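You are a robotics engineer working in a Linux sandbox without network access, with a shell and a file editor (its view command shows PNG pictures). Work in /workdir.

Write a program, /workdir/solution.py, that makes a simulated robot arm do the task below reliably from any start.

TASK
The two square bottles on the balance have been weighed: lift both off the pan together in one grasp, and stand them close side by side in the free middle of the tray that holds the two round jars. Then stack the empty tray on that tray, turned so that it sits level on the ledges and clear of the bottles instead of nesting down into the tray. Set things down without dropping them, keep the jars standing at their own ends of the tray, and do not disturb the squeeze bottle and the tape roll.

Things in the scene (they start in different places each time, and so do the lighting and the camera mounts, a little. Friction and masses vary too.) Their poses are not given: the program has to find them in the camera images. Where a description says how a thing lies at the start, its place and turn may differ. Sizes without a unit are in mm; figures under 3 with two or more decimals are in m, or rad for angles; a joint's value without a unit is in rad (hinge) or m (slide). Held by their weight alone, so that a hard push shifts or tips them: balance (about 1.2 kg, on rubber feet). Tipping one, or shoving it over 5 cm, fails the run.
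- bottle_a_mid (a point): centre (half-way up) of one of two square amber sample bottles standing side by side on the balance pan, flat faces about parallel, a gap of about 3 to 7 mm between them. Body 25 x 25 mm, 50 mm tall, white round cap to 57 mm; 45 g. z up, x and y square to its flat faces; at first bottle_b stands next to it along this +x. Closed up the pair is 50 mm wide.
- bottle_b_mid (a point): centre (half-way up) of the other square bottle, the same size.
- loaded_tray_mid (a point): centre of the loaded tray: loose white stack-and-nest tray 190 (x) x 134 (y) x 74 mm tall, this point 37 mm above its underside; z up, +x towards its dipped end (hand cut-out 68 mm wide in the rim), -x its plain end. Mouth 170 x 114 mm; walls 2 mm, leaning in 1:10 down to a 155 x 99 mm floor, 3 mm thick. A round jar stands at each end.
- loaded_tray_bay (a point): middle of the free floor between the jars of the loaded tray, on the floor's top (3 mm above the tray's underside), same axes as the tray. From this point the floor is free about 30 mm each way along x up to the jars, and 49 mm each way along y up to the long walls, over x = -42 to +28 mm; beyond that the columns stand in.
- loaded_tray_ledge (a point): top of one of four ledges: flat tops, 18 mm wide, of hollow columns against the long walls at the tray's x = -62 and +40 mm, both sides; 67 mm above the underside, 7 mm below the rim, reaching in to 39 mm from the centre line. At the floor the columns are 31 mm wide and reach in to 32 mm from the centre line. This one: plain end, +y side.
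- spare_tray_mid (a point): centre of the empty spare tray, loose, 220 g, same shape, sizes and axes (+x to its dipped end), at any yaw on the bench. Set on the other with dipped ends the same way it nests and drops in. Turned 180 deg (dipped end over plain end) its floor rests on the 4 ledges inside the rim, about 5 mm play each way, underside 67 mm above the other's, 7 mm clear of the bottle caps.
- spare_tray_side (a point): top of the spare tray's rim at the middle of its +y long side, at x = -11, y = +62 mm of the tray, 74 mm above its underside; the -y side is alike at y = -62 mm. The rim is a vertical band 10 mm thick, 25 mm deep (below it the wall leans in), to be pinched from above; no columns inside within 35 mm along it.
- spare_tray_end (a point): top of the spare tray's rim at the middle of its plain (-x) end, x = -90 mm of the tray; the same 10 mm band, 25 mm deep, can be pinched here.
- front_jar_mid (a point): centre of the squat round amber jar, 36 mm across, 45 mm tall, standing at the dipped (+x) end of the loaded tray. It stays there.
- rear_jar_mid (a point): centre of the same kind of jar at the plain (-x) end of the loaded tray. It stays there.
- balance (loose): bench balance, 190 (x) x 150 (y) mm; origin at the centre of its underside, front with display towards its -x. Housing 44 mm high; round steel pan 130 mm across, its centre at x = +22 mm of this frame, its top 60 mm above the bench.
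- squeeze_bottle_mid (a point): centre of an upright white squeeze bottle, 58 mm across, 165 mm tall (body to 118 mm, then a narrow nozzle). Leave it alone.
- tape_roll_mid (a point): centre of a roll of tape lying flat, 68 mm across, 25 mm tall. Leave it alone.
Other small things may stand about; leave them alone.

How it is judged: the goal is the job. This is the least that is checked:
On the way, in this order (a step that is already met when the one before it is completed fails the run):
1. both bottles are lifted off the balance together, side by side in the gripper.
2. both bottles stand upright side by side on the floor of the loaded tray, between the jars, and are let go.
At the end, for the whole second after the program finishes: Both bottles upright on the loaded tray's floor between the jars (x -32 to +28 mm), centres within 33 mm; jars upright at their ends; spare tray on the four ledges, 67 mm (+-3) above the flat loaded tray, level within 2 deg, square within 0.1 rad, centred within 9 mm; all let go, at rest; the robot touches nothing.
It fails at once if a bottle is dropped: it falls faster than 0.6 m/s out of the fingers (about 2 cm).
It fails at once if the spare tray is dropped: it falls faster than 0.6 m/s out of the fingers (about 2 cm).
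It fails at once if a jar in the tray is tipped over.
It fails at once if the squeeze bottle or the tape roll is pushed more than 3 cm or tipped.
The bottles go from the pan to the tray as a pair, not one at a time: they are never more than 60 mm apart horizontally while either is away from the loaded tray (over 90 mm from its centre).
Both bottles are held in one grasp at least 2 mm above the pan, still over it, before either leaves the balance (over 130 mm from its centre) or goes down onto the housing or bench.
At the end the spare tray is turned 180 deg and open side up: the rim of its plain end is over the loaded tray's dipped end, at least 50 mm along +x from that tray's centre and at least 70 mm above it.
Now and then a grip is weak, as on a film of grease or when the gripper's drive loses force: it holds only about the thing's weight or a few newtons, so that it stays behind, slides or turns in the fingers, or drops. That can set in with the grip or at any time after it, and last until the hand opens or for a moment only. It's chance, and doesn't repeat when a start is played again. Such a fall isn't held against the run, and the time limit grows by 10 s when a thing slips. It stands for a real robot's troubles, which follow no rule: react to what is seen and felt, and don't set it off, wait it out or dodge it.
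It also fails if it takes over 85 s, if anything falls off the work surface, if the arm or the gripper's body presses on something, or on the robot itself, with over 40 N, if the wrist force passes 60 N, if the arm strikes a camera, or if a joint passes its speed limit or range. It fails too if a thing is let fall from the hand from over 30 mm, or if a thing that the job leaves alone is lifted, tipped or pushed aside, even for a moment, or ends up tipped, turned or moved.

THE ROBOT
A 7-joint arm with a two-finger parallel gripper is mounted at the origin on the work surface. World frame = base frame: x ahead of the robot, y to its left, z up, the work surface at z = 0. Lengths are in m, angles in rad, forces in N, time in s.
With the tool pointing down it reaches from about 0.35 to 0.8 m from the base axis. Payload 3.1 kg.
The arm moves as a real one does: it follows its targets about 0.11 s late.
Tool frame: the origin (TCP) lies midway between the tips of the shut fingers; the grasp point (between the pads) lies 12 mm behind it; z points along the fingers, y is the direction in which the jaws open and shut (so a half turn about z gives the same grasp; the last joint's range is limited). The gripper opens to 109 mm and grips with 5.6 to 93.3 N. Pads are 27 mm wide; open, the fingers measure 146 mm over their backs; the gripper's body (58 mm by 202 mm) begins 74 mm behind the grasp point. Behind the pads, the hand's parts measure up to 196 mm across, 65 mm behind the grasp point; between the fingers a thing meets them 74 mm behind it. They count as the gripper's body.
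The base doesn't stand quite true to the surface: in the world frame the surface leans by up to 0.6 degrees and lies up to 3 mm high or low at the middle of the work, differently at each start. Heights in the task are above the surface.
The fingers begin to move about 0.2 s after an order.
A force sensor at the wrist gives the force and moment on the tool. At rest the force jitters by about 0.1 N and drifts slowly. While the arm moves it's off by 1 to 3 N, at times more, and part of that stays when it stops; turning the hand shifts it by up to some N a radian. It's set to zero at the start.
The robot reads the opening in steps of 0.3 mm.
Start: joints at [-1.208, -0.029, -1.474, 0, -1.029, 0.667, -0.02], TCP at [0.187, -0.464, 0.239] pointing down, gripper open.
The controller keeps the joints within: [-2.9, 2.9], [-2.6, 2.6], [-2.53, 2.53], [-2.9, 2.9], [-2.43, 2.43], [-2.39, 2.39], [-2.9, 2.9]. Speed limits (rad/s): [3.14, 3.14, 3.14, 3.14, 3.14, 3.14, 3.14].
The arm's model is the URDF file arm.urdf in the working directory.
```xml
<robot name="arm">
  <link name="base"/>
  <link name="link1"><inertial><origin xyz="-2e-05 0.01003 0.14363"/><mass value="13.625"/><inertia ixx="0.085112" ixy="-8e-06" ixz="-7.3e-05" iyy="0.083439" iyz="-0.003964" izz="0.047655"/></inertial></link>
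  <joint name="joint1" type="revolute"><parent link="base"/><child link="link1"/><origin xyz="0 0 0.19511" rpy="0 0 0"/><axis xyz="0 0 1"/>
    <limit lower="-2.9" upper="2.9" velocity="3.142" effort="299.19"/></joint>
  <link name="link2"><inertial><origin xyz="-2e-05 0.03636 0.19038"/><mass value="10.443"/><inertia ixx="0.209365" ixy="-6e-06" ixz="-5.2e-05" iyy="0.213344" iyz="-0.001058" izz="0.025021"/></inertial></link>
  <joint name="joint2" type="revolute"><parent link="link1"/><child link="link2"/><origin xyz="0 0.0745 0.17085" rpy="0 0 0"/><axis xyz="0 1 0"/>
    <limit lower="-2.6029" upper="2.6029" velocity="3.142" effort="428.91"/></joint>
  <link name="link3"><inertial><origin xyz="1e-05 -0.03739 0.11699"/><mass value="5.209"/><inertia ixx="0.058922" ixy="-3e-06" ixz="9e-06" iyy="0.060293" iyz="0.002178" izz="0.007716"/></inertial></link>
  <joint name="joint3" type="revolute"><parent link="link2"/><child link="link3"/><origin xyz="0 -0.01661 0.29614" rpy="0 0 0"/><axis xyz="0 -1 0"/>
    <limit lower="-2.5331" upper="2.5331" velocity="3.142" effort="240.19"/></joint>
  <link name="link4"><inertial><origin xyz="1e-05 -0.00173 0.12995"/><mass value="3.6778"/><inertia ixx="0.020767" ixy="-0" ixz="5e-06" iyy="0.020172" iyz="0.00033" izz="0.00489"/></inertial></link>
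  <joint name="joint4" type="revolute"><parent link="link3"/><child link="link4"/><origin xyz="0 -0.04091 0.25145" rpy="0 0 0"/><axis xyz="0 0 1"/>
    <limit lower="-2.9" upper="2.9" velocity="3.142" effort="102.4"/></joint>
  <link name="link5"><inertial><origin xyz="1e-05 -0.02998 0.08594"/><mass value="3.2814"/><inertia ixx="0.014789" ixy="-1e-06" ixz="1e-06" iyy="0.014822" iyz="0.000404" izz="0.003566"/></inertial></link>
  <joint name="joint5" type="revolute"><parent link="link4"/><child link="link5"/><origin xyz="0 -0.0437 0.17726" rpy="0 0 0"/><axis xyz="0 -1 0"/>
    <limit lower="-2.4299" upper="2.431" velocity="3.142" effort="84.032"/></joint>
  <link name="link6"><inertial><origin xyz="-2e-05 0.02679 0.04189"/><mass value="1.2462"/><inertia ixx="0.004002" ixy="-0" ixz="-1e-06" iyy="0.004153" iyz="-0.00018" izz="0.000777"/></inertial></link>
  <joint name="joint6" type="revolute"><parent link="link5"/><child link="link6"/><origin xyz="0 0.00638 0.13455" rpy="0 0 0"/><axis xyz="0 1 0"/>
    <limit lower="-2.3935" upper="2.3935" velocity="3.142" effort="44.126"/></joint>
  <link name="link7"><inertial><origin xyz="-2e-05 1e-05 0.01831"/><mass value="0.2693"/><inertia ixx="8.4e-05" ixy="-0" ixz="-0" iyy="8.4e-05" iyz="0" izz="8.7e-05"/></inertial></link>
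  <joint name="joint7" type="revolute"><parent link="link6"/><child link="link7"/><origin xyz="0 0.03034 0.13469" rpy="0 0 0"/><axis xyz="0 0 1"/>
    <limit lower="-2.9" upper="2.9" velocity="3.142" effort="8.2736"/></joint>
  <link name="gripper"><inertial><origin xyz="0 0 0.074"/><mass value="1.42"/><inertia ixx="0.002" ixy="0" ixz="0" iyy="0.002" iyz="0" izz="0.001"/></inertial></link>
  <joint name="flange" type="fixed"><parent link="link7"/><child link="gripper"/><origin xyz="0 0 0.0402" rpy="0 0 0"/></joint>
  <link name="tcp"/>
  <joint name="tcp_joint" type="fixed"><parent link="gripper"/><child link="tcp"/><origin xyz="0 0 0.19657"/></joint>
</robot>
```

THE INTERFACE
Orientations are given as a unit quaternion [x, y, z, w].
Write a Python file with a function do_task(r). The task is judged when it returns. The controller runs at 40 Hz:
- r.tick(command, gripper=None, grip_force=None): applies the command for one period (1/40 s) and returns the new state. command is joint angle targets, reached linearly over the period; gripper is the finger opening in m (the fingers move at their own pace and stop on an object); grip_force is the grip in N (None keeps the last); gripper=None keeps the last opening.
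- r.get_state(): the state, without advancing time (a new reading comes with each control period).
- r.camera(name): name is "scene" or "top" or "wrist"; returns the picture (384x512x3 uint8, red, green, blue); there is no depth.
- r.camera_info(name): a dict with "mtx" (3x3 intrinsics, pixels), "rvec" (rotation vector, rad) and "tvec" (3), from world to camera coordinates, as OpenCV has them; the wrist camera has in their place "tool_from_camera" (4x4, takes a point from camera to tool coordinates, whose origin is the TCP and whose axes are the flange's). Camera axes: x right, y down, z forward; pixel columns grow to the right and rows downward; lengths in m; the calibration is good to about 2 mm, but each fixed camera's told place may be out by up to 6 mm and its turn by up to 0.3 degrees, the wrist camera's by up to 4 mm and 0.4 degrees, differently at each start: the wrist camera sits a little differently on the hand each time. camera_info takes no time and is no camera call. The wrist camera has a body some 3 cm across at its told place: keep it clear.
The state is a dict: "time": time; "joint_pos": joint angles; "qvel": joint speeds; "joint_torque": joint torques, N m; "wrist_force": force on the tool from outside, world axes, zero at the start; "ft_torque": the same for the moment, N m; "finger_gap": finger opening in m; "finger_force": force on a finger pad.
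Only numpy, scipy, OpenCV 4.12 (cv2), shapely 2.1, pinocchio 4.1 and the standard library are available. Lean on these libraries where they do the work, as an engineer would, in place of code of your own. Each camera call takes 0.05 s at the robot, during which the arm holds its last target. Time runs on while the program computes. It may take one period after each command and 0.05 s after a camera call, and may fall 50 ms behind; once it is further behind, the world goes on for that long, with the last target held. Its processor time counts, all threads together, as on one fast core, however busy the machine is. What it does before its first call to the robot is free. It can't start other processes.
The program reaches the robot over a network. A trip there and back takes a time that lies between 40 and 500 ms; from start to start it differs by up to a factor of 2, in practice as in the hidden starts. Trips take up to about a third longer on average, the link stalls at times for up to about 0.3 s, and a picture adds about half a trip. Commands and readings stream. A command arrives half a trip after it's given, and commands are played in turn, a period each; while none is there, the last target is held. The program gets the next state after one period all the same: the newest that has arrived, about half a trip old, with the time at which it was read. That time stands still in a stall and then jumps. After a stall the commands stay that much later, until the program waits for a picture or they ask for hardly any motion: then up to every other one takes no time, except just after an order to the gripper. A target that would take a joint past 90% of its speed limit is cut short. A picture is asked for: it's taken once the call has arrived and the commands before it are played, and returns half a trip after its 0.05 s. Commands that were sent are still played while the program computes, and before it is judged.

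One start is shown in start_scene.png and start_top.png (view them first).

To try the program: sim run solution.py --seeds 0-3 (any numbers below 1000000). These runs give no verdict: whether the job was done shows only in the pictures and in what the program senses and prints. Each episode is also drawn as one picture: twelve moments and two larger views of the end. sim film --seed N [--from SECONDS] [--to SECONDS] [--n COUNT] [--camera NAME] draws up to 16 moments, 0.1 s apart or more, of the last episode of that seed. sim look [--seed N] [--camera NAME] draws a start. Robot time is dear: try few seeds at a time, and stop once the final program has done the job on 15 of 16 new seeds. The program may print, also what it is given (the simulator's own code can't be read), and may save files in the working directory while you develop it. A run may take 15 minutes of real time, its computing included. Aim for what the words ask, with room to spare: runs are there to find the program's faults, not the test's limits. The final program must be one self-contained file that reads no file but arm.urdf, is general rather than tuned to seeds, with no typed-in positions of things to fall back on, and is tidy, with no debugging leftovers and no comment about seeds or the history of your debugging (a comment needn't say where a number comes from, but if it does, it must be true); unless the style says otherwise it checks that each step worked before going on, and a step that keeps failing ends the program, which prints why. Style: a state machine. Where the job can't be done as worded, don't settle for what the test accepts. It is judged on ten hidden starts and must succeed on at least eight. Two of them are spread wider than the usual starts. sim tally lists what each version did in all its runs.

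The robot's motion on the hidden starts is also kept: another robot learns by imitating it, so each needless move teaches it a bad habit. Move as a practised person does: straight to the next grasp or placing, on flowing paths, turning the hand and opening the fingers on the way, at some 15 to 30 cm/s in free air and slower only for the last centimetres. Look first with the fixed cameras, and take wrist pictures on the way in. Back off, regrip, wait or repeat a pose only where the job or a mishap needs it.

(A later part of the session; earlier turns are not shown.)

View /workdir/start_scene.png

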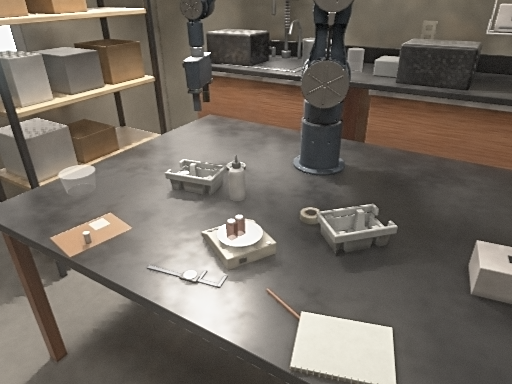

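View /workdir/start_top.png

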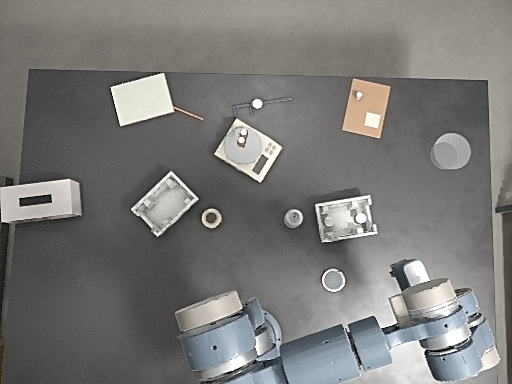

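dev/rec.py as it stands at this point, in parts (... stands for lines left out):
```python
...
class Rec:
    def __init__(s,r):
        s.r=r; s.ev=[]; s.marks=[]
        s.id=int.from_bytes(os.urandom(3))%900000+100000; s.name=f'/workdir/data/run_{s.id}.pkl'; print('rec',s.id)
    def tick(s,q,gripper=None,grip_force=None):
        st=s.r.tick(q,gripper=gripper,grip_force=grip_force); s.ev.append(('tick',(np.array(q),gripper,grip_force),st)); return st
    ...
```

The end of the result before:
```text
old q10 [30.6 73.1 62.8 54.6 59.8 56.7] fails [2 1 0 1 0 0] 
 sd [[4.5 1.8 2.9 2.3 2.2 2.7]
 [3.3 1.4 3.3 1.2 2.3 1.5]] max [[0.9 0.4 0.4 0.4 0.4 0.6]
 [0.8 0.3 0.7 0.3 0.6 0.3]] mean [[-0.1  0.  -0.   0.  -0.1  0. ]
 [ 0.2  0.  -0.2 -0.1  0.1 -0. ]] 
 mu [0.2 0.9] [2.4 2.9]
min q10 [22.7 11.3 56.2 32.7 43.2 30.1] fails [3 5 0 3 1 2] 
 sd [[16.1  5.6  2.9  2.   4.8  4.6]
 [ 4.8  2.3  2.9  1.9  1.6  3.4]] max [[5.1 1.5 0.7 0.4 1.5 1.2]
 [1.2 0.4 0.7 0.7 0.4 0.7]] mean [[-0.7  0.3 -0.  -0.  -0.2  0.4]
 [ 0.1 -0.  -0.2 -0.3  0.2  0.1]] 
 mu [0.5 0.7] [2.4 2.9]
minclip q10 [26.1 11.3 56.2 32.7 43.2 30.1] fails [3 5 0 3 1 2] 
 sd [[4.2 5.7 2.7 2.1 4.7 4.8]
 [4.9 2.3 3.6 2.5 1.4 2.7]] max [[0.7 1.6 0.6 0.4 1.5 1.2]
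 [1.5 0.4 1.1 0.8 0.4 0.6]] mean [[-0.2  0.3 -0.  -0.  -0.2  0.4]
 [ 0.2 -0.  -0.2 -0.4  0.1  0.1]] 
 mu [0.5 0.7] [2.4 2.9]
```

```bash
cd /workdir; cat > dev/t_ff.py <<'E'
import sys,pickle,glob,os; import numpy as np
for f in sorted(glob.glob('data/run_*.pkl'),key=os.path.getmtime)[-int(sys.argv[1]):]:
    ev,m=pickle.load(open(f,'rb')); L=[e for e in ev if e[0]=='tick']; t=np.array([e[2]['time'] for e in L]); o=[]
    for (a,n),(b,_) in zip(m,m[1:]):
        if n.startswith('carry'):
            S=[e[2] for e in L if a<e[2]['time']<b]
            if S: o.append((n[6:],round(min(s['finger_force'] for s in S),1),round(min(s['finger_gap'] for s in S)*1e3,1),round(max(s['finger_gap'] for s in S)*1e3,1)))
    F=np.array([np.linalg.norm(e[2]['wrist_force']) for e in L]); k=F.argmax()
    print(f[9:-4],o,'Fmax',F[k].round(1),t[k].round(1),[n for a,n in m if a<=t[k]][-1],'stalls',(np.diff(t)==0).sum())
E
python dev/t_ff.py 15; python dev/replay.py 198204 >/dev/null
```

View /tmp/p.png

```text
000 [('bottles', 30.0, 50.0, 50.0), ('tray', 60.0, 9.7, 9.7)] Fmax 10.8 18.7 stack_tray stalls 2
001 [('bottles', 30.0, 50.0, 50.0), ('tray', 60.0, 9.7, 9.7)] Fmax 9.3 11.1 place_bottles stalls 3
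002 [('bottles', 30.0, 50.0, 50.0), ('tray', 60.0, 9.7, 9.7)] Fmax 8.5 8.3 place_bottles stalls 3
267040 [('bottles', 20.0, 50.0, 50.0), ('tray', 60.0, 9.7, 9.7)] Fmax 9.7 10.2 place_bottles stalls 0
222380 [('bottles', 20.0, 50.0, 50.0), ('tray', 60.0, 9.7, 9.7)] Fmax 12.5 20.1 stack_tray stalls 6
727409 [('bottles', 20.0, 50.0, 50.0), ('tray', 60.0, 9.7, 9.7)] Fmax 7.8 16.1 carry_tray stalls 3
661694 [('bottles', 20.0, 50.0, 50.0), ('tray', 60.0, 9.7, 9.7)] Fmax 7.9 6.9 carry_bottles stalls 7
198204 [('bottles', 20.0, 50.0, 50.0), ('tray', 60.0, 9.7, 9.7)] Fmax 17.8 17.7 stack_tray stalls 5
154423 [('bottles', 20.0, 50.0, 50.0), ('tray', 60.0, 9.7, 9.7)] Fmax 8.3 8.3 place_bottles stalls 3
416226 [('bottles', 20.0, 50.0, 50.0), ('tray', 41.8, 9.7, 9.9)] Fmax 10.3 9.5 place_bottles stalls 15
178261 [('bottles', 20.0, 50.0, 50.0), ('tray', 60.0, 9.7, 9.7)] Fmax 7.8 21.5 stack_tray stalls 8
489487 [('bottles', 20.0, 50.0, 50.0), ('tray', 60.0, 9.7, 9.7)] Fmax 9.8 8.2 place_bottles stalls 1
641796 [('bottles', 20.0, 50.0, 50.0), ('tray', 60.0, 9.7, 9.7)] Fmax 8.3 17.6 stack_tray stalls 0
962580 [('bottles', 20.0, 50.0, 50.0), ('tray', 22.8, 9.7, 9.9)] Fmax 11.5 10.1 place_bottles stalls 0
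239045 [('bottles', 20.0, 50.0, 50.0), ('tray', 60.0, 9.7, 9.7)] Fmax 5.8 18.2 stack_tray stalls 0
```

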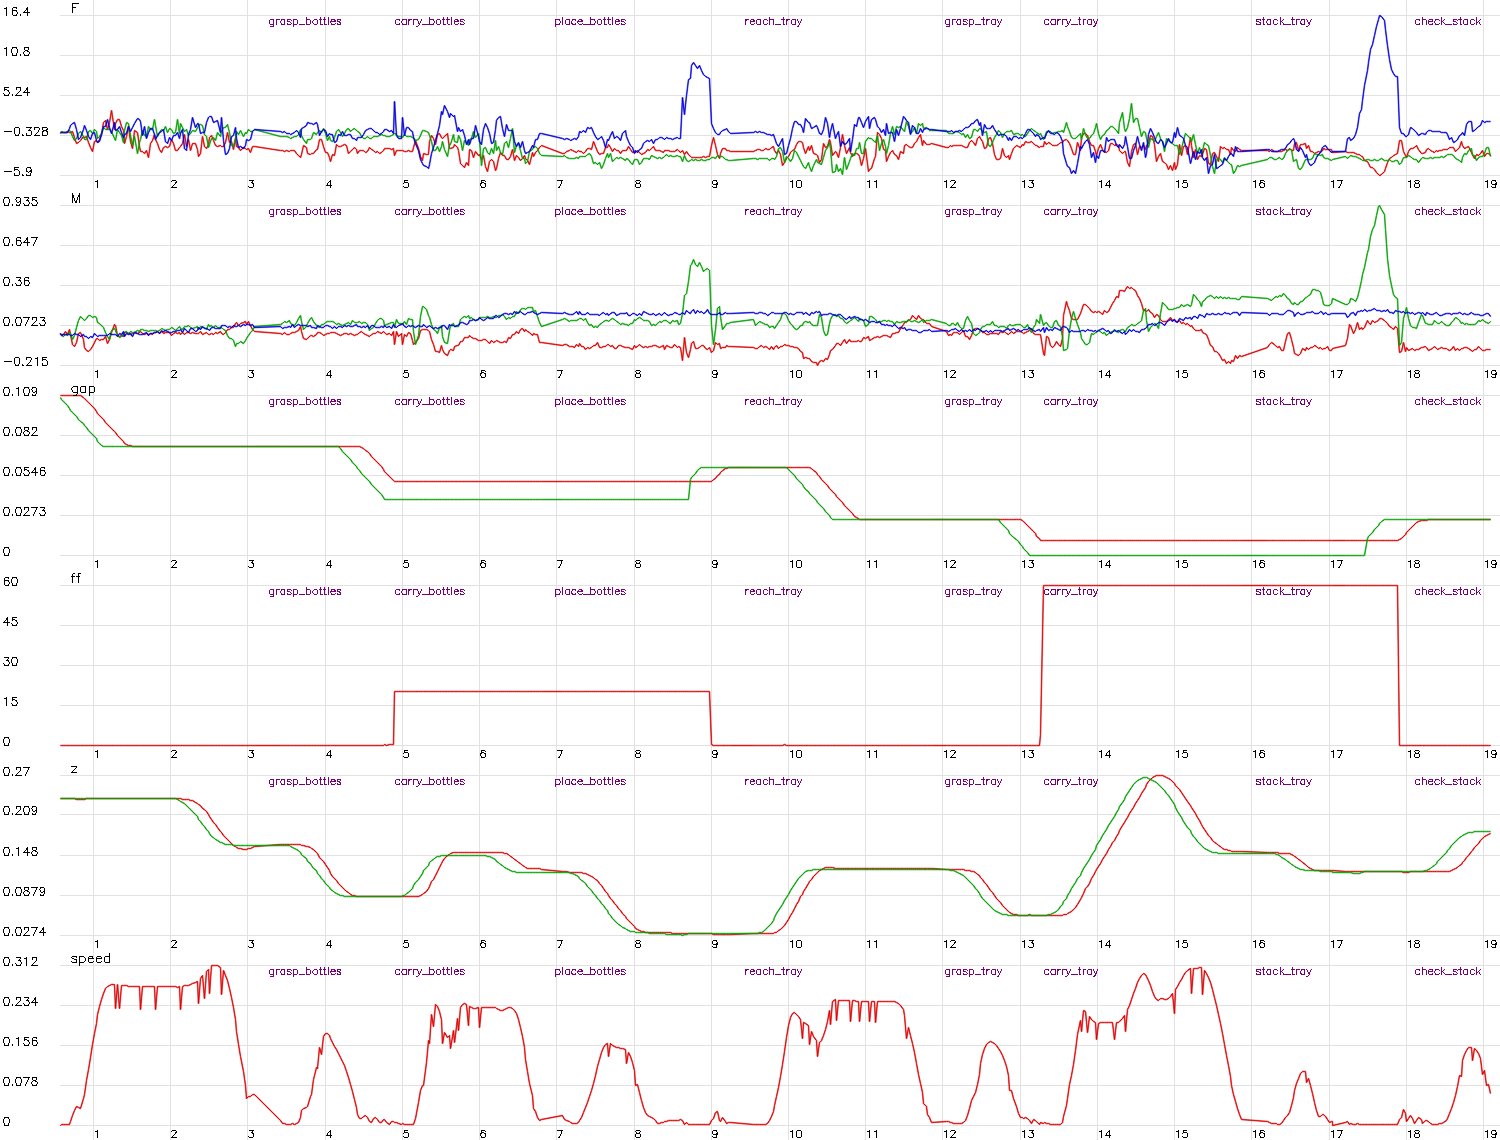

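```bash
cd /workdir; python -c "
import pickle,numpy as np
for n in (416226,962580):
    ev,m=pickle.load(open(f'data/run_{n}.pkl','rb')); a=dict((b,a) for a,b in m); print(a)
    L=[e[2] for e in ev if e[0]=='tick']
    print([(round(s['time'],2),round(s['finger_force'],1),round(s['finger_gap']*1e3,1)) for s in L if a['carry_tray']-.1<s['time']<a['stack_tray'] and s['finger_force']<59.9])
"
```

```text
{'survey': 0.0, 'reach_bottles': 0.3333, 'grasp_bottles': 3.1167, 'carry_bottles': 4.7583, 'place_bottles': 7.825, 'reach_tray': 10.1417, 'grasp_tray': 13.3667, 'carry_tray': 14.7083, 'stack_tray': 17.1417, 'check_stack': 18.8167}
[(14.63, 0.0, 13.5), (14.66, 0.0, 12.1), (14.68, 0.1, 10.5), (14.91, 47.3, 9.9), (14.93, 43.6, 9.9), (14.96, 42.4, 9.9), (14.98, 42.0, 9.9), (15.0, 41.9, 9.9), (15.03, 41.8, 9.9), (15.06, 41.8, 9.9), (15.08, 41.8, 9.9), (15.11, 41.8, 9.9), (15.13, 41.8, 9.9), (15.16, 41.8, 9.9), (15.18, 41.8, 9.9), (15.2, 41.8, 9.9), (15.22, 41.8, 9.9), (15.22, 41.8, 9.9), (15.22, 41.8, 9.9), (15.31, 41.8, 9.9), (15.33, 41.8, 9.9), (15.36, 41.8, 9.9), (15.38, 41.8, 9.9), (15.41, 41.8, 9.9), (15.43, 41.8, 9.9), (15.45, 41.8, 9.9), (15.48, 41.8, 9.9), (15.51, 41.8, 9.9), (15.53, 41.8, 9.9), (15.56, 41.8, 9.9), (15.58, 41.8, 9.9), (15.61, 41.8, 9.9), (15.62, 41.8, 9.9), (15.66, 41.8, 9.9), (15.68, 41.8, 9.9), (15.71, 41.8, 9.9), (15.73, 41.8, 9.9), (15.76, 41.8, 9.9), (15.78, 41.8, 9.9), (15.81, 41.8, 9.9), (15.83, 41.8, 9.9), (15.86, 41.8, 9.9), (15.88, 41.8, 9.9), (15.91, 41.8, 9.9), (15.93, 41.8, 9.9), (15.96, 41.8, 9.9), (15.98, 41.8, 9.9), (16.01, 41.8, 9.9), (16.03, 41.8, 9.9), (16.06, 41.8, 9.9), (16.08, 41.8, 9.9), (16.11, 41.8, 9.9), (16.13, 41.8, 9.9), (16.16, 41.8, 9.9), (16.18, 41.8, 9.9), (16.21, 41.8, 9.9), (16.23, 41.8, 9.9), (16.26, 41.8, 9.9), (16.28, 41.8, 9.9), (16.3, 41.8, 9.9), (16.33, 41.8, 9.9), (16.36, 41.8, 9.9), (16.38, 41.8, 9.9), (16.41, 41.8, 9.9), (16.43, 41.8, 9.9), (16.46, 41.8, 9.9), (16.48, 41.8, 9.9), (16.51, 41.8, 9.9), (16.53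, 41.8, 9.9), (16.56, 41.8, 9.9), (16.58, 41.8, 9.9), (16.61, 41.8, 9.9), (16.63, 41.8, 9.9), (16.66, 41.8, 9.9), (16.68, 41.8, 9.9), (16.71, 41.8, 9.9), (16.73, 41.8, 9.9), (16.76, 41.8, 9.9), (16.78, 41.8, 9.9), (16.81, 41.8, 9.9), (16.83, 41.8, 9.9), (16.86, 41.8, 9.9), (16.88, 41.8, 9.9), (16.9, 41.8, 9.9), (16.93, 41.8, 9.9)]
{'survey': 0.0, 'reach_bottles': 0.275, 'grasp_bottles': 3.95, 'carry_bottles': 5.525, 'place_bottles': 8.3583, 'reach_tray': 10.7833, 'grasp_tray': 14.9083, 'carry_tray': 16.3417, 'stack_tray': 20.375, 'check_stack': 21.575}
[(16.24, 0.0, 14.1), (16.27, 0.0, 12.7), (16.29, 0.0, 11.0), (16.32, 38.6, 9.9), (17.12, 45.0, 9.9), (17.14, 28.2, 9.9), (17.17, 24.0, 9.9), (17.19, 22.8, 9.9)]
```

```bash
cd /workdir; cp solution.py dev/v1.py; python - <<'E'
import sys; sys.path.insert(0,'dev')
from ed import *
rep("import itertools\n","import copy\nimport itertools\n")
rep("WRIST_RANGE, JOINT_SPEED = 2.7, 2.6","WRIST_RANGE, JOINT_SPEED = 2.8, 2.5")
between("PAIR_OPEN, PAIR","TRIES =",'''GRIP_BITE, FULL_FORCE = 0.004, 90.0                 # the fingers are sent this far into what they grip
PAIR_WIDTH, PAIR_FORCE = 2 * BOTTLE_WIDTH, 20.0
PAIR_ROOM, PAIR_RELEASE = 0.016, 0.060              # opening beyond the pair's width; opening to let go
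PAIR_HOLDS = (0.022, 0.033)                         # fingertips above the bottles' feet: usual, and high
BAY_X = -0.002
RIM_OPEN, RIM_FORCE, RIM_HOLD = 0.024, 60.0, 0.053
''')
rep('''def raised(place, height):
    return place + [0, 0, height, 0, 0, 0]
''','''def raised(place, height, axis=UP):
    return place + np.r_[height * axis, 0, 0, 0]


def finger_axis(place):
    """The direction from the fingertips back along the fingers."""
    return -hand_pose(place)[:3, 2]
''')
rep("DOWN = frame(turn","UP = np.array([0.0, 0.0, 1.0])\nDOWN = frame(turn")
rep("np.outer(model[:, 7], [0, 0, 1])","np.outer(model[:, 7], UP)")
between("def best_shift","def find_edges",'''def best_shift(field, pixels, normals, search, step=2):
    """The shift of a whole model, in pixels, that lays it best on a gradient field, and its score."""
    steps = np.arange(-search, search + 1, step)
    shifts = np.stack(np.meshgrid(steps, steps), axis=-1).reshape(-1, 2)
    scores = -np.einsum("snk,nk->s", sample(field, shifts[:, None] + pixels), normals) / len(pixels)
    return shifts[scores.argmax()], scores.max()


''')
rep("def gradient_field(grey, blur):","def gradient_field(grey, blur=1.2):")
rep("gradient_field(image, 1.2) *","gradient_field(image) *")
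rep("def find_caps(view, base, radius):","def find_caps(view, base, radius, apart):")
rep('''standing on the frame `base`, or None."""''','''on the frame `base`, at most `apart`; or None."""''')
rep("places[b]) < 0.042]","places[b]) < apart]")

# ---- World
between("    def fit(self","    def fit_standing",'''    def fit(self, view, names, edges, covers=(), image=None, search=0, reaches=(5, 3, 2, 2), need=0.4,
            either=False):
        """Match a model to a picture and update the estimate.

        `edges(mean)` gives the model in the world and `names` are the things it depends on. `covers`
        are point sets that hide it, and `search` is how many pixels it may be off as a whole. Returns
        the share of edges that fit, in the worst direction; 0, and no update, if that is below `need`."""
        image = view.grey if image is None else image
        used = np.concatenate([self.slots[name] for name in (view.name, "sway", "bench", *names)])
        view.pose = self.camera(view)
        keep = view.visible(edges(self.mean), covers)
        if keep.sum() < 12:
            return 0.0

        def predict(change):
            mean = self.mean.copy()
            mean[used] += change
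            return view.project_edges(edges(mean)[keep], self.camera(view, mean))

        before = self.cov[np.ix_(used, used)]
        prior, change = np.linalg.inv(before), np.zeros(len(used))
        pixels, normals = predict(change)
        shift = best_shift(gradient_field(image), pixels, normals, search)[0] if search else np.zeros(2)
        for turn, reach in enumerate(reaches):
            if turn == 0 or reach > 2:
                jacobian = approx_fprime(change, lambda c: (predict(c)[0] * normals).sum(axis=1), 1e-6)
            error, found = find_edges(image, pixels + shift, normals, reach, either)
            miss = normals @ shift + error + jacobian @ change
            for softness in (1.0, 0.5, 0.3, 0.3):
                weight = found / (1 + (error / (softness * reach)) ** 2) ** 2 / PIXEL_NOISE ** 2
                information = prior + jacobian.T * weight @ jacobian
                change = np.linalg.solve(information, jacobian.T @ (weight * miss))
                error = miss - jacobian @ change
            (pixels, normals), shift = predict(change), np.zeros(2)
        matched = normals[found & (np.abs(error) < 0.9)]
        share = eigvalsh(matched.T @ matched, normals.T @ normals + 1e-6 * np.eye(2))[0]
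        if share < need:
            return 0.0
        gain = self.cov[:, used] @ prior
        self.mean = self.mean + gain @ change
        self.cov = self.cov - gain @ (before - np.linalg.inv(information)) @ gain.T
        self.cov = (self.cov + self.cov.T) / 2
        view.pose = self.camera(view)
        return share

''')
rep("    def fit_held(self, view, held, model, image, shift):","    def fit_held(self, view, held, model, image, shift, need):")
rep("reaches=(4, 2, 2), need=0.55, image=image, either=True)","image, reaches=(4, 2, 2), need=need, either=True)")
rep('''search=10, reaches=(3, 2, 2),
                        need=0.4, image=view.greenness())
''','''image=view.greenness(), search=10,
                        reaches=(3, 2, 2))

    def with_fallen_tray(self, view, name):
        """A copy of the estimate fitted to a tray that may lie raised or askew; None if none fits."""
        x, y, yaw = self[name][:3]
        field, bench, guesses = gradient_field(view.grey, 2.0), self.bench(), []
        tilts = np.linspace(-0.45, 0.45, 7)
        for z, roll, pitch in itertools.product(np.linspace(0, 0.075, 6), tilts, tilts):
            turned = flat(0, 0, yaw) @ frame(turn=(roll, pitch, 0))
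            if z + apply(turned, TRAY_BOX)[:, 2].min() > -0.015:
                origin = np.array([x, y]) - TRAY_TOP * turned[:2, 2]
                band = moved(RIM_BAND[::3], bench @ frame((*origin, z)) @ turned)
                shift, score = best_shift(field, *view.project_edges(band), 30, 4)
                move = view.pose[:2, :2] @ shift * view.project(band[:, :3])[1].mean() / view.mtx[0, 0]
                guesses.append((score, [*origin + move, yaw, z, roll, pitch]))
        fits = []
        for (_, guess), turn in itertools.product(sorted(guesses, reverse=True)[:4], (False, True)):
            trial = copy.deepcopy(self)
            trial.start(name, guess, [0.01, 0.01, 0.1, 0.015, 0.15, 0.15])
            if turn:
                trial.turn_round(name)
            fits.append((trial.fit_standing(view, [name], TRAY, search=6, reaches=(8, 5, 3, 2, 2)), trial))
        share, trial = max(fits, key=lambda fit: fit[0])
        return trial if share else None
''')

# ---- motion
between("def straight(","class Arm",'''def straight(start, goal, axis=UP, creep=0.0, creep_speed=CREEP_SPEED):
    """A path to a near goal that lines up first and ends along an axis; it then creeps on by `creep`."""
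    advance = (goal - start)[:3] @ axis
    aside = raised(goal, -advance, axis) - start
    along = Stroke(advance, speed=NEAR_SPEED, acceleration=NEAR_ACCELERATION)
    lining_up = Stroke(np.linalg.norm(aside[:3]), np.abs(aside[3:]).max(), NEAR_SPEED, NEAR_ACCELERATION)
    wait = max(0.0, lining_up.duration - 0.45 * along.duration)
    arrive = wait + along.duration
    slow = Stroke(creep, speed=creep_speed, acceleration=0.1)
    times = np.arange(1, np.ceil((arrive + (slow.duration if creep else 0)) / PERIOD) + 1) * PERIOD
    path = start + np.outer(lining_up(times), aside)
    path[:, :3] += np.outer(advance * along(times - wait) - creep * slow(times - arrive + 0.15), axis)
    return path


''')
between("        self.opening = self.opening_goal = self.gap","    @property",'''        self.opening = self.opening_goal = self.gap
        self.force = PAIR_FORCE
        self.width = None       # of what is being held

''')
between("        if (np.abs(error).max() > 1e-4","    def wait(",'''        if np.abs(error).max() > 1e-4 or np.any(np.abs(joints) > self.model.upperPositionLimit - 0.01):
            raise Failure(f"the arm can't reach {np.round(place[:3], 3)}")
        return joints

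    def step(self, place=None):
        """Go on to a place in one period, or in more if a joint would be too fast."""
        start = self.joints
        if place is not None:
            self.joints, self.place = self.solve(place), place
        periods = 1 + int(np.abs(self.joints - start).max() / (JOINT_SPEED * PERIOD))
        for joints in np.linspace(start, self.joints, periods + 1)[1:]:
            if self.width is not None and self.state["finger_force"] < 0.6 * self.force:
                self.force = FULL_FORCE         # the grip is felt to give way
            self.opening += np.clip(self.opening_goal - self.opening, -FINGER_SPEED * PERIOD, FINGER_SPEED * PERIOD)
            self.state = self.robot.tick(joints, gripper=self.opening, grip_force=self.force)

''')
between("    def follow(","    def picture",'''    def follow(self, path):
        """Follow a path. If the hold on the load is lost, brake along the path and return False."""
        for index, place in enumerate(path):
            self.step(place)
            if self.lost():
                for at in index + np.cumsum(np.linspace(1, 0, 12)[1:-1]):
                    self.step(np.array([np.interp(at, np.arange(len(path)), column) for column in path.T]))
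                return False
        return True

    def feel_along(self, path, alarm, linger=0.0):
        """Follow a path until an alarm; then go back to where the hand was, and return that place."""
        for place in (*path, *[None] * round(linger / PERIOD)):
            self.step(place)
            if alarm():
                stop = hand_place(self.tool_pose(), self.place[3])
                for back in np.linspace(self.place, np.r_[self.place[:2], stop[2], self.place[3:]], 5)[1:]:
                    self.step(back)
                return stop
        return None

''')
rep("        self.wait(0.125)\n","        self.wait(0.15, until=lambda: np.abs(self.state[\"qvel\"]).max() < 0.02)\n")
between("    def lower(","# ---------------------------------------------------------------- the job",'''    def lower(self, goal, early, late, speed=CREEP_SPEED):
        """Go down to `early` above a goal, then creep to `late` below it until something is touched.

        Returns how far above the goal the hand stopped, or None if nothing stopped it."""
        rest = self.push

        def stop():
            creeping = self.tool_pose()[2, 3] < goal[2] + early + 0.001
            return self.push - rest > TOUCH_FORCE * (1 if creeping else 2) or self.lost()

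        place = self.feel_along(straight(self.place, raised(goal, early), UP, early + late, speed), stop, 0.3)
        return None if place is None else place[2] - goal[2]

    def grasp(self, goal, width, force):
        """Go in to a goal and close on a thing; tells whether it is felt there, at about that width."""
        rest, opening = self.push, self.opening_goal
        path, closing = straight(self.place, goal, finger_axis(goal)), round(0.2 / PERIOD)
        if self.feel_along(path[:-closing], lambda: self.push - rest > 3 * TOUCH_FORCE) is not None:
            return False
        self.opening_goal, self.force = width - GRIP_BITE, force
        self.follow(path[-closing:])
        if self.wait(1.5, until=lambda: abs(self.gap - width) < 0.002 and self.state["finger_force"] > 0.7 * force):
            self.width = width
            return True
        self.release(opening)
        return False

    def lost(self):
        """Whether the fingers have closed past the load, or been prised apart."""
        return self.width is not None and abs(self.gap - self.width) > 0.0025

    def release(self, opening):
        self.opening, self.opening_goal, self.width = min(self.gap, opening), opening, None
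        if not self.wait(2.0, until=lambda: self.gap > opening - 0.004):
            raise Failure("the fingers don't open")


''')
rep('''    def tool_pose(self''','''    @property
    def push(self):
        """Upward force on the hand."""
        return self.state["wrist_force"][2]

    def tool_pose(self''')

between("class Job:","def do_task",'''class Job:
    """State machine. Each state is a method that does one step, checks it and returns the next state."""

    def __init__(self, robot):
        yaws = np.radians(np.arange(0, 360, 5))
        self.tray_finder = Finder(RIM_BAND, yaws[:36])
        self.balance_finder = Finder(np.vstack([HOUSING, DISPLAY, DISPLAY]), yaws)
        self.squeeze_finder = Finder(SQUEEZE, [0.0])
        self.world = World()
        self.arm = Arm(robot, pin.buildModelFromUrdf("arm.urdf"))
        self.out_of_sight = self.arm.place      # where the arm leaves the top camera a free view
        self.grip = None                        # planned tool pose in the frame of the thing to be taken
        self.taken_at = None                    # the hand's place at the latest grasp
        self.held = {}                          # name: pose in the tool frame
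        self.doubt = 0.0                        # how unsure the load's height in the hand is
        self.loaded_disturbed = False
        self.setbacks = Counter()

    def run(self):
        state = self.survey
        while state is not None:
            state = state()

    def retry(self, state, reason):
        """Go on to a state that mends a setback, unless that keeps happening."""
        self.setbacks[state.__name__] += 1
        if self.setbacks[state.__name__] >= TRIES:
            raise Failure(f"{reason}, after {TRIES} tries")
        print(f"{self.arm.state['time']:.1f} s: {reason}")
        return state

    # ------------------------------------------------------------ places

    def pair_pose(self):
        """Frame of the standing pair: between their feet, with y along the pair."""
        a, b = (self.world[name] for name in BOTTLES)
        x, y, _, z = (a + b)[:4] / 2
        return self.world.bench() @ flat(x, y, np.arctan2(b[1] - a[1], b[0] - a[0]) + np.pi / 2, z)

    def pair_spacing(self):
        a, b = (self.world[name][:2] for name in BOTTLES)
        return np.linalg.norm(a - b)

    def pair_in_bay(self):
        """Whether the standing bottles are close side by side between the jars."""
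        feet = apply(np.linalg.inv(self.bay_pose()), [self.world.pose(name)[:3, 3] for name in BOTTLES])
        return np.all(np.abs(feet) < [0.018, 0.04, 0.003]) and self.pair_spacing() < 0.03

    def pan_pose(self):
        return self.world.pose("balance") @ frame((PAN_X, 0, PAN_TOP))

    def bay_pose(self):
        return self.world.pose("loaded") @ frame((BAY_X, 0, TRAY_FLOOR))

    def stack_pose(self):
        return self.world.pose("loaded") @ flat(0, 0, np.pi, LEDGE_TOP)

    def support_height(self, point):
        """Height above the bench of what a bottle at a point would stand on."""
        if np.linalg.norm((point - self.pan_pose()[:3, 3])[:2]) < PAN_RADIUS:
            return PAN_TOP
        for name, box, height in (("balance", BALANCE_BOX, BALANCE_TOP), ("loaded", TRAY_BOX, TRAY_FLOOR),
                                  ("spare", TRAY_BOX, TRAY_FLOOR)):
            if shapely.contains_xy(shadow(apply(self.world.pose(name), box)), *point[:2]):
                return height
        return 0.0

    def nearest(self, *poses):
        """The hand's place, for one of some tool poses, that takes the least turning."""
        return min((place for pose in poses for place in hand_places(pose)), key=self.turning)

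    def bottles_goal(self):
        """The hand's place at which the held bottles stand in the bay."""
        a, b = self.held.values()
        pitch = np.arcsin((a[0, 2] + b[0, 2]) / -2)
        pair = frame((a[:3, 3] + b[:3, 3]) / 2, (0, pitch if abs(pitch) > 0.05 else 0, 0)) @ DOWN
        pair[2, 3] = max(a[2, 3], b[2, 3])
        return self.nearest(*(self.bay_pose() @ flip @ np.linalg.inv(pair) for flip in FLIPS))

    def tray_goal(self):
        """The hand's place at which the held tray rests on the ledges."""
        pose = self.stack_pose() @ np.linalg.inv(self.held["spare"])
        return hand_place(pose, np.pi + np.arctan2(pose[1, 3], pose[0, 3]))

    # ------------------------------------------------------------ planning

    def obstacles(self, without=()):
        """Outline and top of each thing standing on the bench."""
        boxes = {"balance": BALANCE_BOX, "loaded": TRAY_BOX, "spare": TRAY_BOX, **dict.fromkeys(BOTTLES, BOTTLE_BOX)}
        points = [apply(self.world.pose(name), box) for name, box in boxes.items()
                  if name not in (*self.held, *without)]
        squeeze = shapely.Point(self.world["squeeze"][:2])
        return [(squeeze.buffer(SQUEEZE_RADIUS), SQUEEZE_SHOULDER), (squeeze.buffer(SQUEEZE_NECK), SQUEEZE_TOP),
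                *((shadow(p), p[:, 2].max()) for p in points)]

    def load(self):
        """Corners of what is held, in the tool frame."""
        return [apply(pose, TRAY_BOX if name == "spare" else BOTTLE_BOX) for name, pose in self.held.items()]

    def travel(self, goal, opening=None):
        """Go to a place over whatever is in the way, setting the fingers once they have risen clear.

        Returns False if the hold on the load is lost on the way."""
        arm = self.arm
        parts = [finger_box(max(arm.gap, opening or 0)), BODY_BOX, *self.load()]
        small_things = (shapely.Point(0, 0).buffer(2), TRAY_TOP)
        path = arch(arm.place, goal, parts, [*self.obstacles(), small_things])
        if opening is not None:
            rising = np.argmax(path[:, 2] > min(arm.place[2] + 0.06, path[:, 2].max() - 0.001))
            arm.follow(path[:rising])
            arm.opening_goal, path = opening, path[rising:]
        return arm.follow(path)

    def turning(self, *places):
        """Cost of going through some places, in radians of the last joint."""
        return np.abs(np.diff([wrist_angle(place) for place in (self.arm.place, *places)])).sum()

    def crowding(self, place, gap, obstacles):
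        """Cost of a hand place for being close to obstacles, or at the edge of the arm's reach."""
        radius = np.hypot(*place[:2])
        cost = 50 * max(0.0, radius - 0.76, 0.34 - radius)
        for part in (finger_box(gap), BODY_BOX):
            points = apply(hand_pose(place), part)
            outline_of_part = shadow(points)
            for shape, top in obstacles:
                room = max(outline_of_part.distance(shape), points[:, 2].min() - top)
                cost += 500 * max(0.0, 0.012 - room)
        return cost

    def plan_pair_grip(self, opening):
        """Choose the grip that squeezes the bottles together; returns the hand's place for it."""
        around, options = self.obstacles(["balance", "loaded", *BOTTLES]), []
        for hold, flip, turn in itertools.product(PAIR_HOLDS, FLIPS, FLIPS):
            grip = frame((0, 0, hold)) @ DOWN @ flip
            for take, put in itertools.product(hand_places(self.pair_pose() @ grip),
                                               hand_places(self.bay_pose() @ turn @ grip)):
                crowding = self.crowding(take, opening, around) + self.crowding(put, PAIR_RELEASE, around)
                options.append((10 * hold + self.turning(take, put) + crowding, grip, take))
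        _, self.grip, take = min(options, key=lambda option: option[0])
        return take

    def plan_tray_grip(self):
        """Choose where to pinch the rim, by preference on a long side; returns the hand's place for it."""
        around, options = self.obstacles(["spare", *BOTTLES]), []
        side, end = TRAY_Y - RIM_WIDTH / 2, TRAY_X - RIM_WIDTH / 2
        pinches = [(-0.003, side, 0, 0), (-0.003, -side, 0, 0), (-end, 0, np.pi / 2, 3)]
        for (x, y, yaw, cost), flip in itertools.product(pinches, FLIPS):
            grip = flat(x, y, yaw, RIM_HOLD) @ DOWN @ flip
            blind = np.linalg.inv(grip)[1, 3] > 0       # the camera would be outside the rim and see little
            for take, put in itertools.product(hand_places(self.world.pose("spare") @ grip),
                                               hand_places(self.stack_pose() @ grip)):
                crowding = self.crowding(take, RIM_OPEN, around) + self.crowding(put, RIM_OPEN, around)
                options.append((cost + blind + self.turning(take, put) + crowding, grip, take))
        _, self.grip, take = min(options, key=lambda option: option[0])
        return take

    # ------------------------------------------------------------ seeing

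    def look(self):
        """Take a wrist picture, and correct the camera's mounting from the pads in it."""
        view, sway = self.arm.wrist_picture()
        self.world.start("sway", np.zeros(6), np.repeat([1, 2], 3) * (0.0003 + 0.2 * sway))
        self.world.fit_pads(view)
        return view

    def stand_bottles(self, points, height):
        for name, point in zip(BOTTLES, apply(np.linalg.inv(self.world.bench()), points)):
            self.world.stand(name, point[0], point[1], 0.0, height, spread=0.003)

    def stand_tray(self, top, name, x, y, yaw):
        if ledge_evidence(top, flat(x, y, yaw + np.pi)) > ledge_evidence(top, flat(x, y, yaw)):
            yaw += np.pi
        self.world.stand(name, x, y, yaw)
        return self.world.fit_standing(top, [name], TRAY, reaches=(2, 2, 1.5), need=0.25)

    def see_bottles(self, view, search=10):
        """Refine the standing bottles' places from a wrist picture."""
        for name in BOTTLES:
            self.world.set_yaw(name, heading(view.tool))
        return self.world.fit_standing(view, BOTTLES, BOTTLE, image=view.paleness(), search=search)

    def seek_bottles(self, view):
        """Look for the bottles standing anywhere near where they were expected."""
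        x, y = self.pair_pose()[:2, 3]
        for height in (self.world[BOTTLES[0]][3], PAN_TOP, TRAY_FLOOR):
            caps = find_caps(view, self.world.bench() @ frame((x, y, height)), 0.075, 0.06)
            if caps is not None and abs(self.support_height(np.mean(caps, axis=0)) - height) < 0.005:
                self.stand_bottles(caps, self.support_height(np.mean(caps, axis=0)))
                if self.see_bottles(view, search=4):
                    return True
        self.stand_bottles([(x, y - 0.015, 0), (x, y + 0.015, 0)], self.support_height(np.array([x, y, 0])))
        return False

    def see_tray(self, view, name, covers=(), search=22):
        """Refine a standing tray's place from a wrist picture, checking which end is which."""
        world, field, scores = self.world, gradient_field(view.grey), []
        covers = [*covers, *(apply(view.tool, box) for box in self.load())]
        for flip in FLIPS:
            model = moved(TRAY, world.pose(name) @ flip)
            model = model[view.visible(model, [*view.hand, *covers])]
            scores.append(best_shift(field, *view.project_edges(model), search)[1] if len(model) else 0.0)
        trial = copy.deepcopy(world)
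        if scores[1] > scores[0] + 0.05:
            trial.turn_round(name)
        if not trial.fit_standing(view, [name], TRAY, covers, search=search):
            return False
        self.world = trial
        return True

    def see_load(self, view, model, image, shift):
        """Update how the load sits in the hand, and how unsure that is."""
        world = self.world
        held, self.doubt = world.fit_held(view, self.held, model, image, shift, need=0.5), 0.002
        if held is None:
            slipped = world.find_slipped(view, self.held, model, image)
            held = world.fit_held(view, slipped, model, image, shift, need=0.65)
            self.doubt = 0.012 if held is None else 0.005
        self.held = held or self.held

    # ------------------------------------------------------------ states: the bottles

    def survey(self):
        """Find everything roughly with the fixed cameras."""
        world, top, scene = self.world, self.arm.picture("top"), self.arm.picture("scene")
        self.look()
        for _, *balance in self.balance_finder.search(top, 3, 0.1):
            world.stand("balance", *balance)
            if world.fit_standing(top, ["balance"], HOUSING, reaches=(2, 2, 1.5), need=0.25):
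                caps = find_caps(top, self.pan_pose(), PAN_RADIUS, 0.04)
                if caps is not None:
                    break
        else:
            return self.retry(self.survey, "no balance with two bottles on it is seen")
        self.stand_bottles(caps, PAN_TOP)

        trays = [match[1:] for match in self.tray_finder.search(top, 4, 0.1)
                 if np.hypot(match[1] - balance[0], match[2] - balance[1]) > 0.1][:2]
        trays.sort(key=lambda tray: -jar_evidence(top, flat(*tray)))
        if not all(self.stand_tray(top, name, *tray) for name, tray in zip(("loaded", "spare"), trays)):
            return self.retry(self.survey, "the two trays aren't seen")

        taken = [shadow(apply(world.pose(name), TRAY_BOX)) for name in ("balance", "loaded", "spare")]
        _, x, y, _ = max(self.squeeze_finder.search(top, 4, 0.04),
                         key=lambda match: match[0] + squeeze_evidence(top, scene, *match[1:3])
                         - shapely.contains_xy(taken, *match[1:3]).any())
        world.stand("squeeze", x, y, 0.0)
        world.fit_standing(top, ["squeeze"], SQUEEZE_BODY, reaches=(2, 1.5))
        return self.reach_bottles

    def reach_bottles(self):
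        """Come in over the bottles and look."""
        opening = self.pair_spacing() + BOTTLE_WIDTH + PAIR_ROOM
        take = self.plan_pair_grip(opening)
        self.travel(raised(take, max(0.08, 0.13 - take[2])), opening)
        view = self.look()
        if self.world[BOTTLES[0]][3] > BALANCE_FRONT:
            self.world.fit_standing(view, ["balance"], HOUSING, search=22)
        if not self.see_bottles(view):
            return self.retry(self.find_bottles, "the bottles aren't seen where they were expected")
        return self.grasp_bottles

    def grasp_bottles(self):
        """Close on the pair, and feel that both are in the grip."""
        arm = self.arm
        take = self.nearest(*(self.pair_pose() @ self.grip @ flip for flip in FLIPS))
        if not arm.grasp(take, PAIR_WIDTH, PAIR_FORCE):
            return self.retry(self.find_bottles, "the bottles aren't felt in the grip")
        feet = apply(np.linalg.inv(arm.tool_pose()), [self.world.pose(name)[:3, 3] for name in BOTTLES])
        feet[:, 1] = np.sign(feet[:, 1] - feet[::-1, 1]) * BOTTLE_WIDTH / 2
        self.held, self.taken_at = {name: frame(foot) @ DOWN for name, foot in zip(BOTTLES, feet)}, take
        return self.carry_bottles

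    def carry_bottles(self):
        """Lift the pair, bring it over the bay, and look at it and at the tray."""
        if not self.travel(raised(self.bottles_goal(), TRAY_TOP + 0.02)):
            return self.retry(self.recover_bottles, "the bottles slipped")
        view = self.look()
        self.see_load(view, BOTTLE, view.paleness(), 0.002)
        if not self.see_tray(view, "loaded"):
            self.world.loosen("loaded", [0.01, 0.01, 0.05, 0.001, 0, 0])
            return self.retry(self.carry_bottles, "the loaded tray isn't seen")
        return self.place_bottles

    def place_bottles(self):
        """Lower the pair until it touches the floor, let go, and see that it stands."""
        arm = self.arm
        touch = arm.lower(self.bottles_goal(), early=self.doubt, late=0.006 + self.doubt)
        if arm.lost():
            return self.retry(self.recover_bottles, "the bottles slipped")
        if touch is not None and touch > 0.01 + self.doubt:
            return self.retry(self.carry_bottles, "the bottles touched down too high")
        arm.release(PAIR_RELEASE)
        self.stand_bottles([(arm.tool_pose() @ pose)[:3, 3] for pose in self.held.values()], TRAY_FLOOR)
        self.held = {}
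        view = self.look()
        self.world.loosen("loaded", [0.001, 0.001, 0.005, 0, 0, 0])
        self.see_tray(view, "loaded", [apply(self.world.pose(name), BOTTLE_BOX) for name in BOTTLES], search=8)
        if not (self.see_bottles(view) and self.pair_in_bay()):
            return self.retry(self.find_bottles, "the bottles aren't seen standing in the bay")
        return self.reach_tray

    # ------------------------------------------------------------ states: the spare tray

    def reach_tray(self):
        """Come in over the spare tray's rim and look."""
        take, expected = self.plan_tray_grip(), heading(self.world.pose("spare"))
        self.travel(raised(take, 0.07, finger_axis(take)), RIM_OPEN)
        if not self.see_tray(self.look(), "spare"):
            return self.retry(self.find_tray, "the spare tray isn't seen where it was expected")
        if abs(wrap(heading(self.world.pose("spare")) - expected)) > 1:
            return self.retry(self.reach_tray, "the spare tray lies the other way round")
        return self.grasp_tray

    def grasp_tray(self):
        """Pinch the rim, and feel that it is in the grip."""
        arm, spare = self.arm, self.world.pose("spare")
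        take = hand_place(spare @ self.grip, arm.place[3])
        if not arm.grasp(take, RIM_WIDTH, RIM_FORCE):
            self.world.loosen("spare", [0.005, 0.005, 0.05, 0.001, 0, 0])
            return self.retry(self.reach_tray, "the rim isn't felt in the grip")
        squared = np.linalg.inv(self.grip)      # the pads centre the rim and square it
        squared[[0, 2], 3] = (np.linalg.inv(arm.tool_pose()) @ spare)[[0, 2], 3]
        self.held, self.taken_at = {"spare": squared}, take
        return self.review_loaded if self.loaded_disturbed else self.carry_tray

    def carry_tray(self):
        """Lift the spare tray, bring it over the other, and look at how it sits in the hand."""
        if not self.travel(raised(self.tray_goal(), 0.028)):
            return self.retry(self.recover_tray, "the spare tray slipped")
        view = self.look()
        self.see_load(view, TRAY, view.grey, 0.0007)
        return self.stack_tray

    def stack_tray(self):
        """Lower the tray until the ledges are felt to carry it, and let go."""
        arm, rest = self.arm, self.arm.push
        touch = arm.lower(self.tray_goal(), early=0.0015 + self.doubt, late=0.004 + self.doubt)
        if arm.lost():
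            return self.retry(self.recover_tray, "the spare tray slipped")
        if touch is None and arm.push - rest < 1.0:
            return self.retry(self.review_loaded, "nothing is felt under the spare tray")
        if touch is not None and touch > 0.003 + self.doubt and not self.setbacks["review_loaded"]:
            return self.retry(self.review_loaded, "the spare tray touched down too high")
        arm.release(RIM_OPEN)
        x, y, yaw = self.world["loaded"][:3]
        self.world.stand("spare", x, y, yaw + np.pi, LEDGE_TOP, rise=0.005, tilt=0.01)
        self.held = {}
        return self.check_stack

    def check_stack(self):
        """Draw the hand back and see that the spare tray sits on the ledges."""
        arm = self.arm
        arm.follow(straight(arm.place, raised(arm.place, 0.06)))
        self.loaded_disturbed = True
        if not self.see_tray(self.look(), "spare", search=10):
            return self.retry(self.view_fallen_tray, "the spare tray isn't seen level on the other")
        if not self.stacked():
            self.world.loosen("spare", [0.001, 0.001, 0.01, 0.002, 0.04, 0.04])
            return self.retry(self.reach_tray, "the spare tray doesn't sit on the ledges")
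        return None

    def stacked(self):
        error = np.linalg.inv(self.stack_pose()) @ self.world.pose("spare")
        return np.all(np.abs([*error[:3, 3], heading(error), lean(error)]) < [0.007, 0.007, 0.0035, 0.07, 0.035])

    # ------------------------------------------------------------ states: after a mishap

    def let_go(self, opening):
        """Open the hand after a slip, first putting back what still hangs in it; returns the load's poses."""
        arm, tool = self.arm, self.arm.tool_pose()
        arm.width = None
        if not arm.wait(0.3, until=lambda: arm.gap < arm.opening_goal + 0.001):
            self.travel(raised(self.taken_at, 0.06))
            arm.lower(self.taken_at, early=0.05, late=0.003, speed=0.02)
            tool = arm.tool_pose()
        arm.release(opening)
        poses, self.held = [tool @ pose for pose in self.held.values()], {}
        return poses

    def recover_bottles(self):
        feet = [pose[:3, 3] for pose in self.let_go(PAIR_RELEASE)]
        self.stand_bottles(feet, self.support_height(np.mean(feet, axis=0)))
        return self.find_bottles

    def find_bottles(self):
        """Look down on where the bottles were last known to be."""
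        pair = self.pair_pose()
        over = self.nearest(*(pair @ DOWN @ flip for flip in FLIPS))
        self.travel(raised(over, 0.17 - over[2]), self.pair_spacing() + BOTTLE_WIDTH + PAIR_ROOM)
        if not self.seek_bottles(self.look()):
            return self.retry(self.find_bottles, "the bottles aren't seen standing near each other")
        return self.reach_tray if self.pair_in_bay() else self.reach_bottles

    def recover_tray(self):
        pose, = self.let_go(RIM_OPEN)
        x, y, yaw = *pose[:2, 3], heading(pose)
        self.loaded_disturbed |= np.hypot(*self.world["loaded"][:2] - (x, y)) < 0.2
        stayed = np.hypot(*self.world["spare"][:2] - (x, y)) < 0.03
        if stayed:
            self.world.loosen("spare", [0.01, 0.01, 0.1, 0.001, 0, 0])
            return self.reach_tray
        self.world.stand("spare", x, y, yaw, TRAY_TOP)
        return self.find_tray

    def find_tray(self):
        """Get out of the top camera's way and look for the spare tray with it."""
        world = self.world
        self.travel(self.out_of_sight)
        top = self.arm.picture("top")
        top.pose = world.camera(top)
        matches = [(score - 0.3 * np.hypot(*world["spare"][:2] - (x, y)), x, y, yaw)
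                   for score, x, y, yaw in self.tray_finder.search(top, 8, 0.03)
                   if jar_evidence(top, flat(x, y, yaw)) < 0.55]
        if not matches:
            return self.retry(self.find_tray, "the spare tray isn't seen")
        world.stand("spare", *max(matches)[1:], TRAY_TOP)
        return self.view_fallen_tray

    def view_fallen_tray(self):
        """Look down on the whole spare tray to see how it lies."""
        spare = self.world.pose("spare")
        self.travel(self.nearest(*(spare @ frame((0, 0, 0.15)) @ DOWN @ flip @ frame((0.04, 0, 0)) for flip in FLIPS)))
        world = self.world.with_fallen_tray(self.look(), "spare")
        if world is None:
            return self.retry(self.find_tray, "the spare tray isn't seen lying open side up")
        self.world = world
        self.loaded_disturbed |= np.hypot(*(world["loaded"] - world["spare"])[:2]) < 0.2
        return None if self.stacked() else self.reach_tray

    def review_loaded(self):
        """Hold the spare tray to one side and look again at the loaded tray, which may have moved."""
        aside = np.sign(self.held["spare"][1, 3]) * 0.13
        goal = self.tray_goal()
        if not self.travel(raised(hand_place(hand_pose(goal) @ frame((0, aside, 0)), goal[3]), 0.06)):
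            return self.retry(self.recover_tray, "the spare tray slipped")
        self.world.loosen("loaded", [0.01, 0.01, 0.08, 0.001, 0, 0])
        if not self.see_tray(self.look(), "loaded", search=30):
            return self.retry(self.review_loaded, "the loaded tray isn't seen")
        self.loaded_disturbed = False
        return self.carry_tray


''')
rep("HALF_TURN = flat(0, 0, np.pi)","FLIPS = (np.eye(4), flat(0, 0, np.pi))              # as is, and turned half round")
rep("SQUEEZE = np.vstack([circle(SQUEEZE_SHOULDER, SQUEEZE_RADIUS, 40), circle","SQUEEZE_BODY = circle(SQUEEZE_SHOULDER, SQUEEZE_RADIUS, 40)\nSQUEEZE = np.vstack([SQUEEZE_BODY, circle")
rep("    def turn_round(",'''    def set_yaw(self, name, yaw):
        self.mean[self.slots[name][2]] = yaw

    def turn_round(''')
rep('''        self.world.fit_pads(view)
''','''        view.pose = self.world.camera(view)
        self.world.fit_pads(view)
''')
save()
s=open('dev/replay.py').read()
s=s.replace("def fit2(w,view,names,edges,covers=(),**k):","def fit2(w,view,names,edges,covers=(),image=None,**k):\n    if image is not None: k['image']=image").replace("ok={ok}","ok={ok:.2f}").replace(" q={getattr(w,'q',0):.2f}","")
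open('dev/replay.py','w').write(s)
E
cat > dev/rec.py <<'E'
"""Development wrapper: records a run, prints extra measurements, and can inject a fault (dev/fault.txt)."""
import sys,os,pickle,time,traceback
sys.path.insert(0,'/workdir')
import numpy as np
import solution as S
FAULT=eval(open('/workdir/dev/fault.txt').read()) if os.path.exists('/workdir/dev/fault.txt') else {}
class Rec:
    def __init__(s,r):
        s.r=r; s.ev=[]; s.marks=[]; s.n={}; s.cur=None
        s.id=int.from_bytes(os.urandom(3))%900000+100000; s.name=f'/workdir/data/run_{s.id}.pkl'; print('rec',s.id,FAULT or '')
    def tick(s,q,gripper=None,grip_force=None):
        s.n[s.cur]=s.n.get(s.cur,0)+1
        if FAULT.get('state')==s.cur and s.n[s.cur]==FAULT.get('at'): s.left=FAULT['len']
        if getattr(s,'left',0)>0:
            s.left-=1; gripper=FAULT.get('gap',gripper); grip_force=FAULT.get('force',grip_force)
        st=s.r.tick(q,gripper=gripper,grip_force=grip_force); s.ev.append(('tick',(np.array(q),gripper,grip_force),st)); return st
    def get_state(s): st=s.r.get_state(); s.ev.append(('state',None,st)); return st
    def camera(s,n): im=s.r.camera(n); s.ev.append(('cam',n,im)); return im
    def camera_info(s,n): i=s.r.camera_info(n); s.ev.append(('info',n,i)); return i
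    def save(s): pickle.dump((s.ev,s.marks),open(s.name,'wb'))
mm=lambda a:np.round(np.asarray(a)*1e3,1).tolist()
class Job(S.Job):
    def see_load(j,*a):
        h=dict(j.held); super().see_load(*a); print('  held',j.doubt,[(mm((p-h[n])[:3,3]),round(float(S.lean(p)),3)) for n,p in j.held.items()])
    def stacked(j):
        e=np.linalg.inv(j.stack_pose())@j.world.pose('spare'); print('  stack',mm(e[:3,3]),np.round(np.degrees([S.lean(e),S.heading(e)]),2).tolist()); return super().stacked()
    def pair_in_bay(j):
        print('  bay',mm(S.apply(np.linalg.inv(j.world.pose('loaded')),[j.world.pose(n)[:3,3] for n in S.BOTTLES]))); return super().pair_in_bay()
    def tray_goal(j):
        g=super().tray_goal()
        if 'miss' in FAULT and j.R.cur=='stack_tray' and [n for _,n in j.R.marks].count('stack_tray')<=FAULT['times']: g[:2]+=FAULT['miss']
        return g
    def crowding(j,p,gap,ob):
        c=super().crowding(p,gap,ob)
        if FAULT.get('end') and gap==S.RIM_OPEN and abs(np.sin(p[3]-S.heading(j.world.pose('spare'))))<.1: c+=20
        return c
def do_task(r):
    R=Rec(r); S.cv2.setNumThreads(1)
    try:
        j=Job(R); j.R=R; low=j.arm.lower
        def lower(*x,**k): t=low(*x,**k); print('  touch',None if t is None else mm(t)); return t
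        j.arm.lower=lower; st=j.survey
        while st:
            R.cur=st.__name__; R.marks.append((j.arm.state['time'],R.cur)); st=st()
        print('Done', 'grip',mm(j.grip[:2,3]), 'minff',[min([round(e[2]['finger_force']) for e in R.ev if e[0]=='tick' and a+.1<e[2]['time']<b] or [-1]) for (a,n),(b,_) in zip(R.marks,R.marks[1:]) if n.startswith('carry')])
    except S.Failure as f: print('Stopped',f)
    except Exception: traceback.print_exc(file=sys.stdout)
    finally:
        if len(R.marks)>10: print(' '.join(f'{n}@{a:.1f}' for a,n in R.marks))
        R.save()
E
cat > dev/go.sh <<'E'
#!/bin/bash
# usage: go.sh SEEDS [FAULT]
cd /workdir; echo "${2:-{\}}" > dev/fault.txt
sim run dev/rec.py --seeds $1 | grep -v -e printed | sed 's/(forces smoothed.*limit)//'
E
chmod +x dev/go.sh; sed -i 's/@HALF_TURN/@FLIPS[1]/; s/^r=R(); j=Job(r);/Job.look=lambda s:None\nr=R(); j=Job(r);/' dev/t_survey.py; python dev/t_survey.py 0 48 | grep -c -v FAIL; dev/go.sh 8-9
```

```text
48
seed 8: ran (22.76 s, 0.3 s of it while the program computed)
  peaks : {'wrist_N': 8.24, 'joint_speed': 0.2}
    rec 822052 
      held 0.002 [([-1.2, 0.1, 1.0], 0.018), ([-1.7, -0.0, 0.6], 0.001)]
      touch 1.1
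      bay [[-1.1, -11.7, 2.9], [-0.4, 13.1, 2.9]]
      held 0.002 [([1.2, 0.0, 0.8], 0.003)]
      touch 1.5
      stack [-0.7, -0.4, 1.4] [0.25, 0.06]
    Done grip [-3.0, -62.0] minff [20, 60]
seed 9: ran (24.6 s, 0.31 s of it while the program computed)
  peaks : {'wrist_N': 9.51, 'joint_speed': 0.37}
    rec 455496 
      held 0.002 [([1.2, -0.1, 0.7], 0.011), ([1.8, -0.1, 0.2], 0.013)]
      touch 0.2
      bay [[-4.3, -12.6, 3.0], [-3.4, 12.2, 3.0]]
    13.5 s: the spare tray slipped
      held 0.012 [([0.0, 0.0, 0.0], 0.0)]
      touch 1.8
      stack [0.4, 2.6, 3.3] [0.53, 0.21]
    Done grip [-3.0, 62.0] minff [20, 0, 60]
    survey@0.0 reach_bottles@0.4 grasp_bottles@2.9 carry_bottles@4.3 place_bottles@6.7 reach_tray@8.8 grasp_tray@11.5 carry_tray@12.7 recover_tray@13.5 reach_tray@14.0 grasp_tray@14.6 carry_tray@15.9 stack_tray@19.2 check_stack@22.1
seed 8 drawn, picture: /workdir/pics/film_25_8.png
seed 9 drawn, picture: /workdir/pics/film_25_9.png
2 run
```

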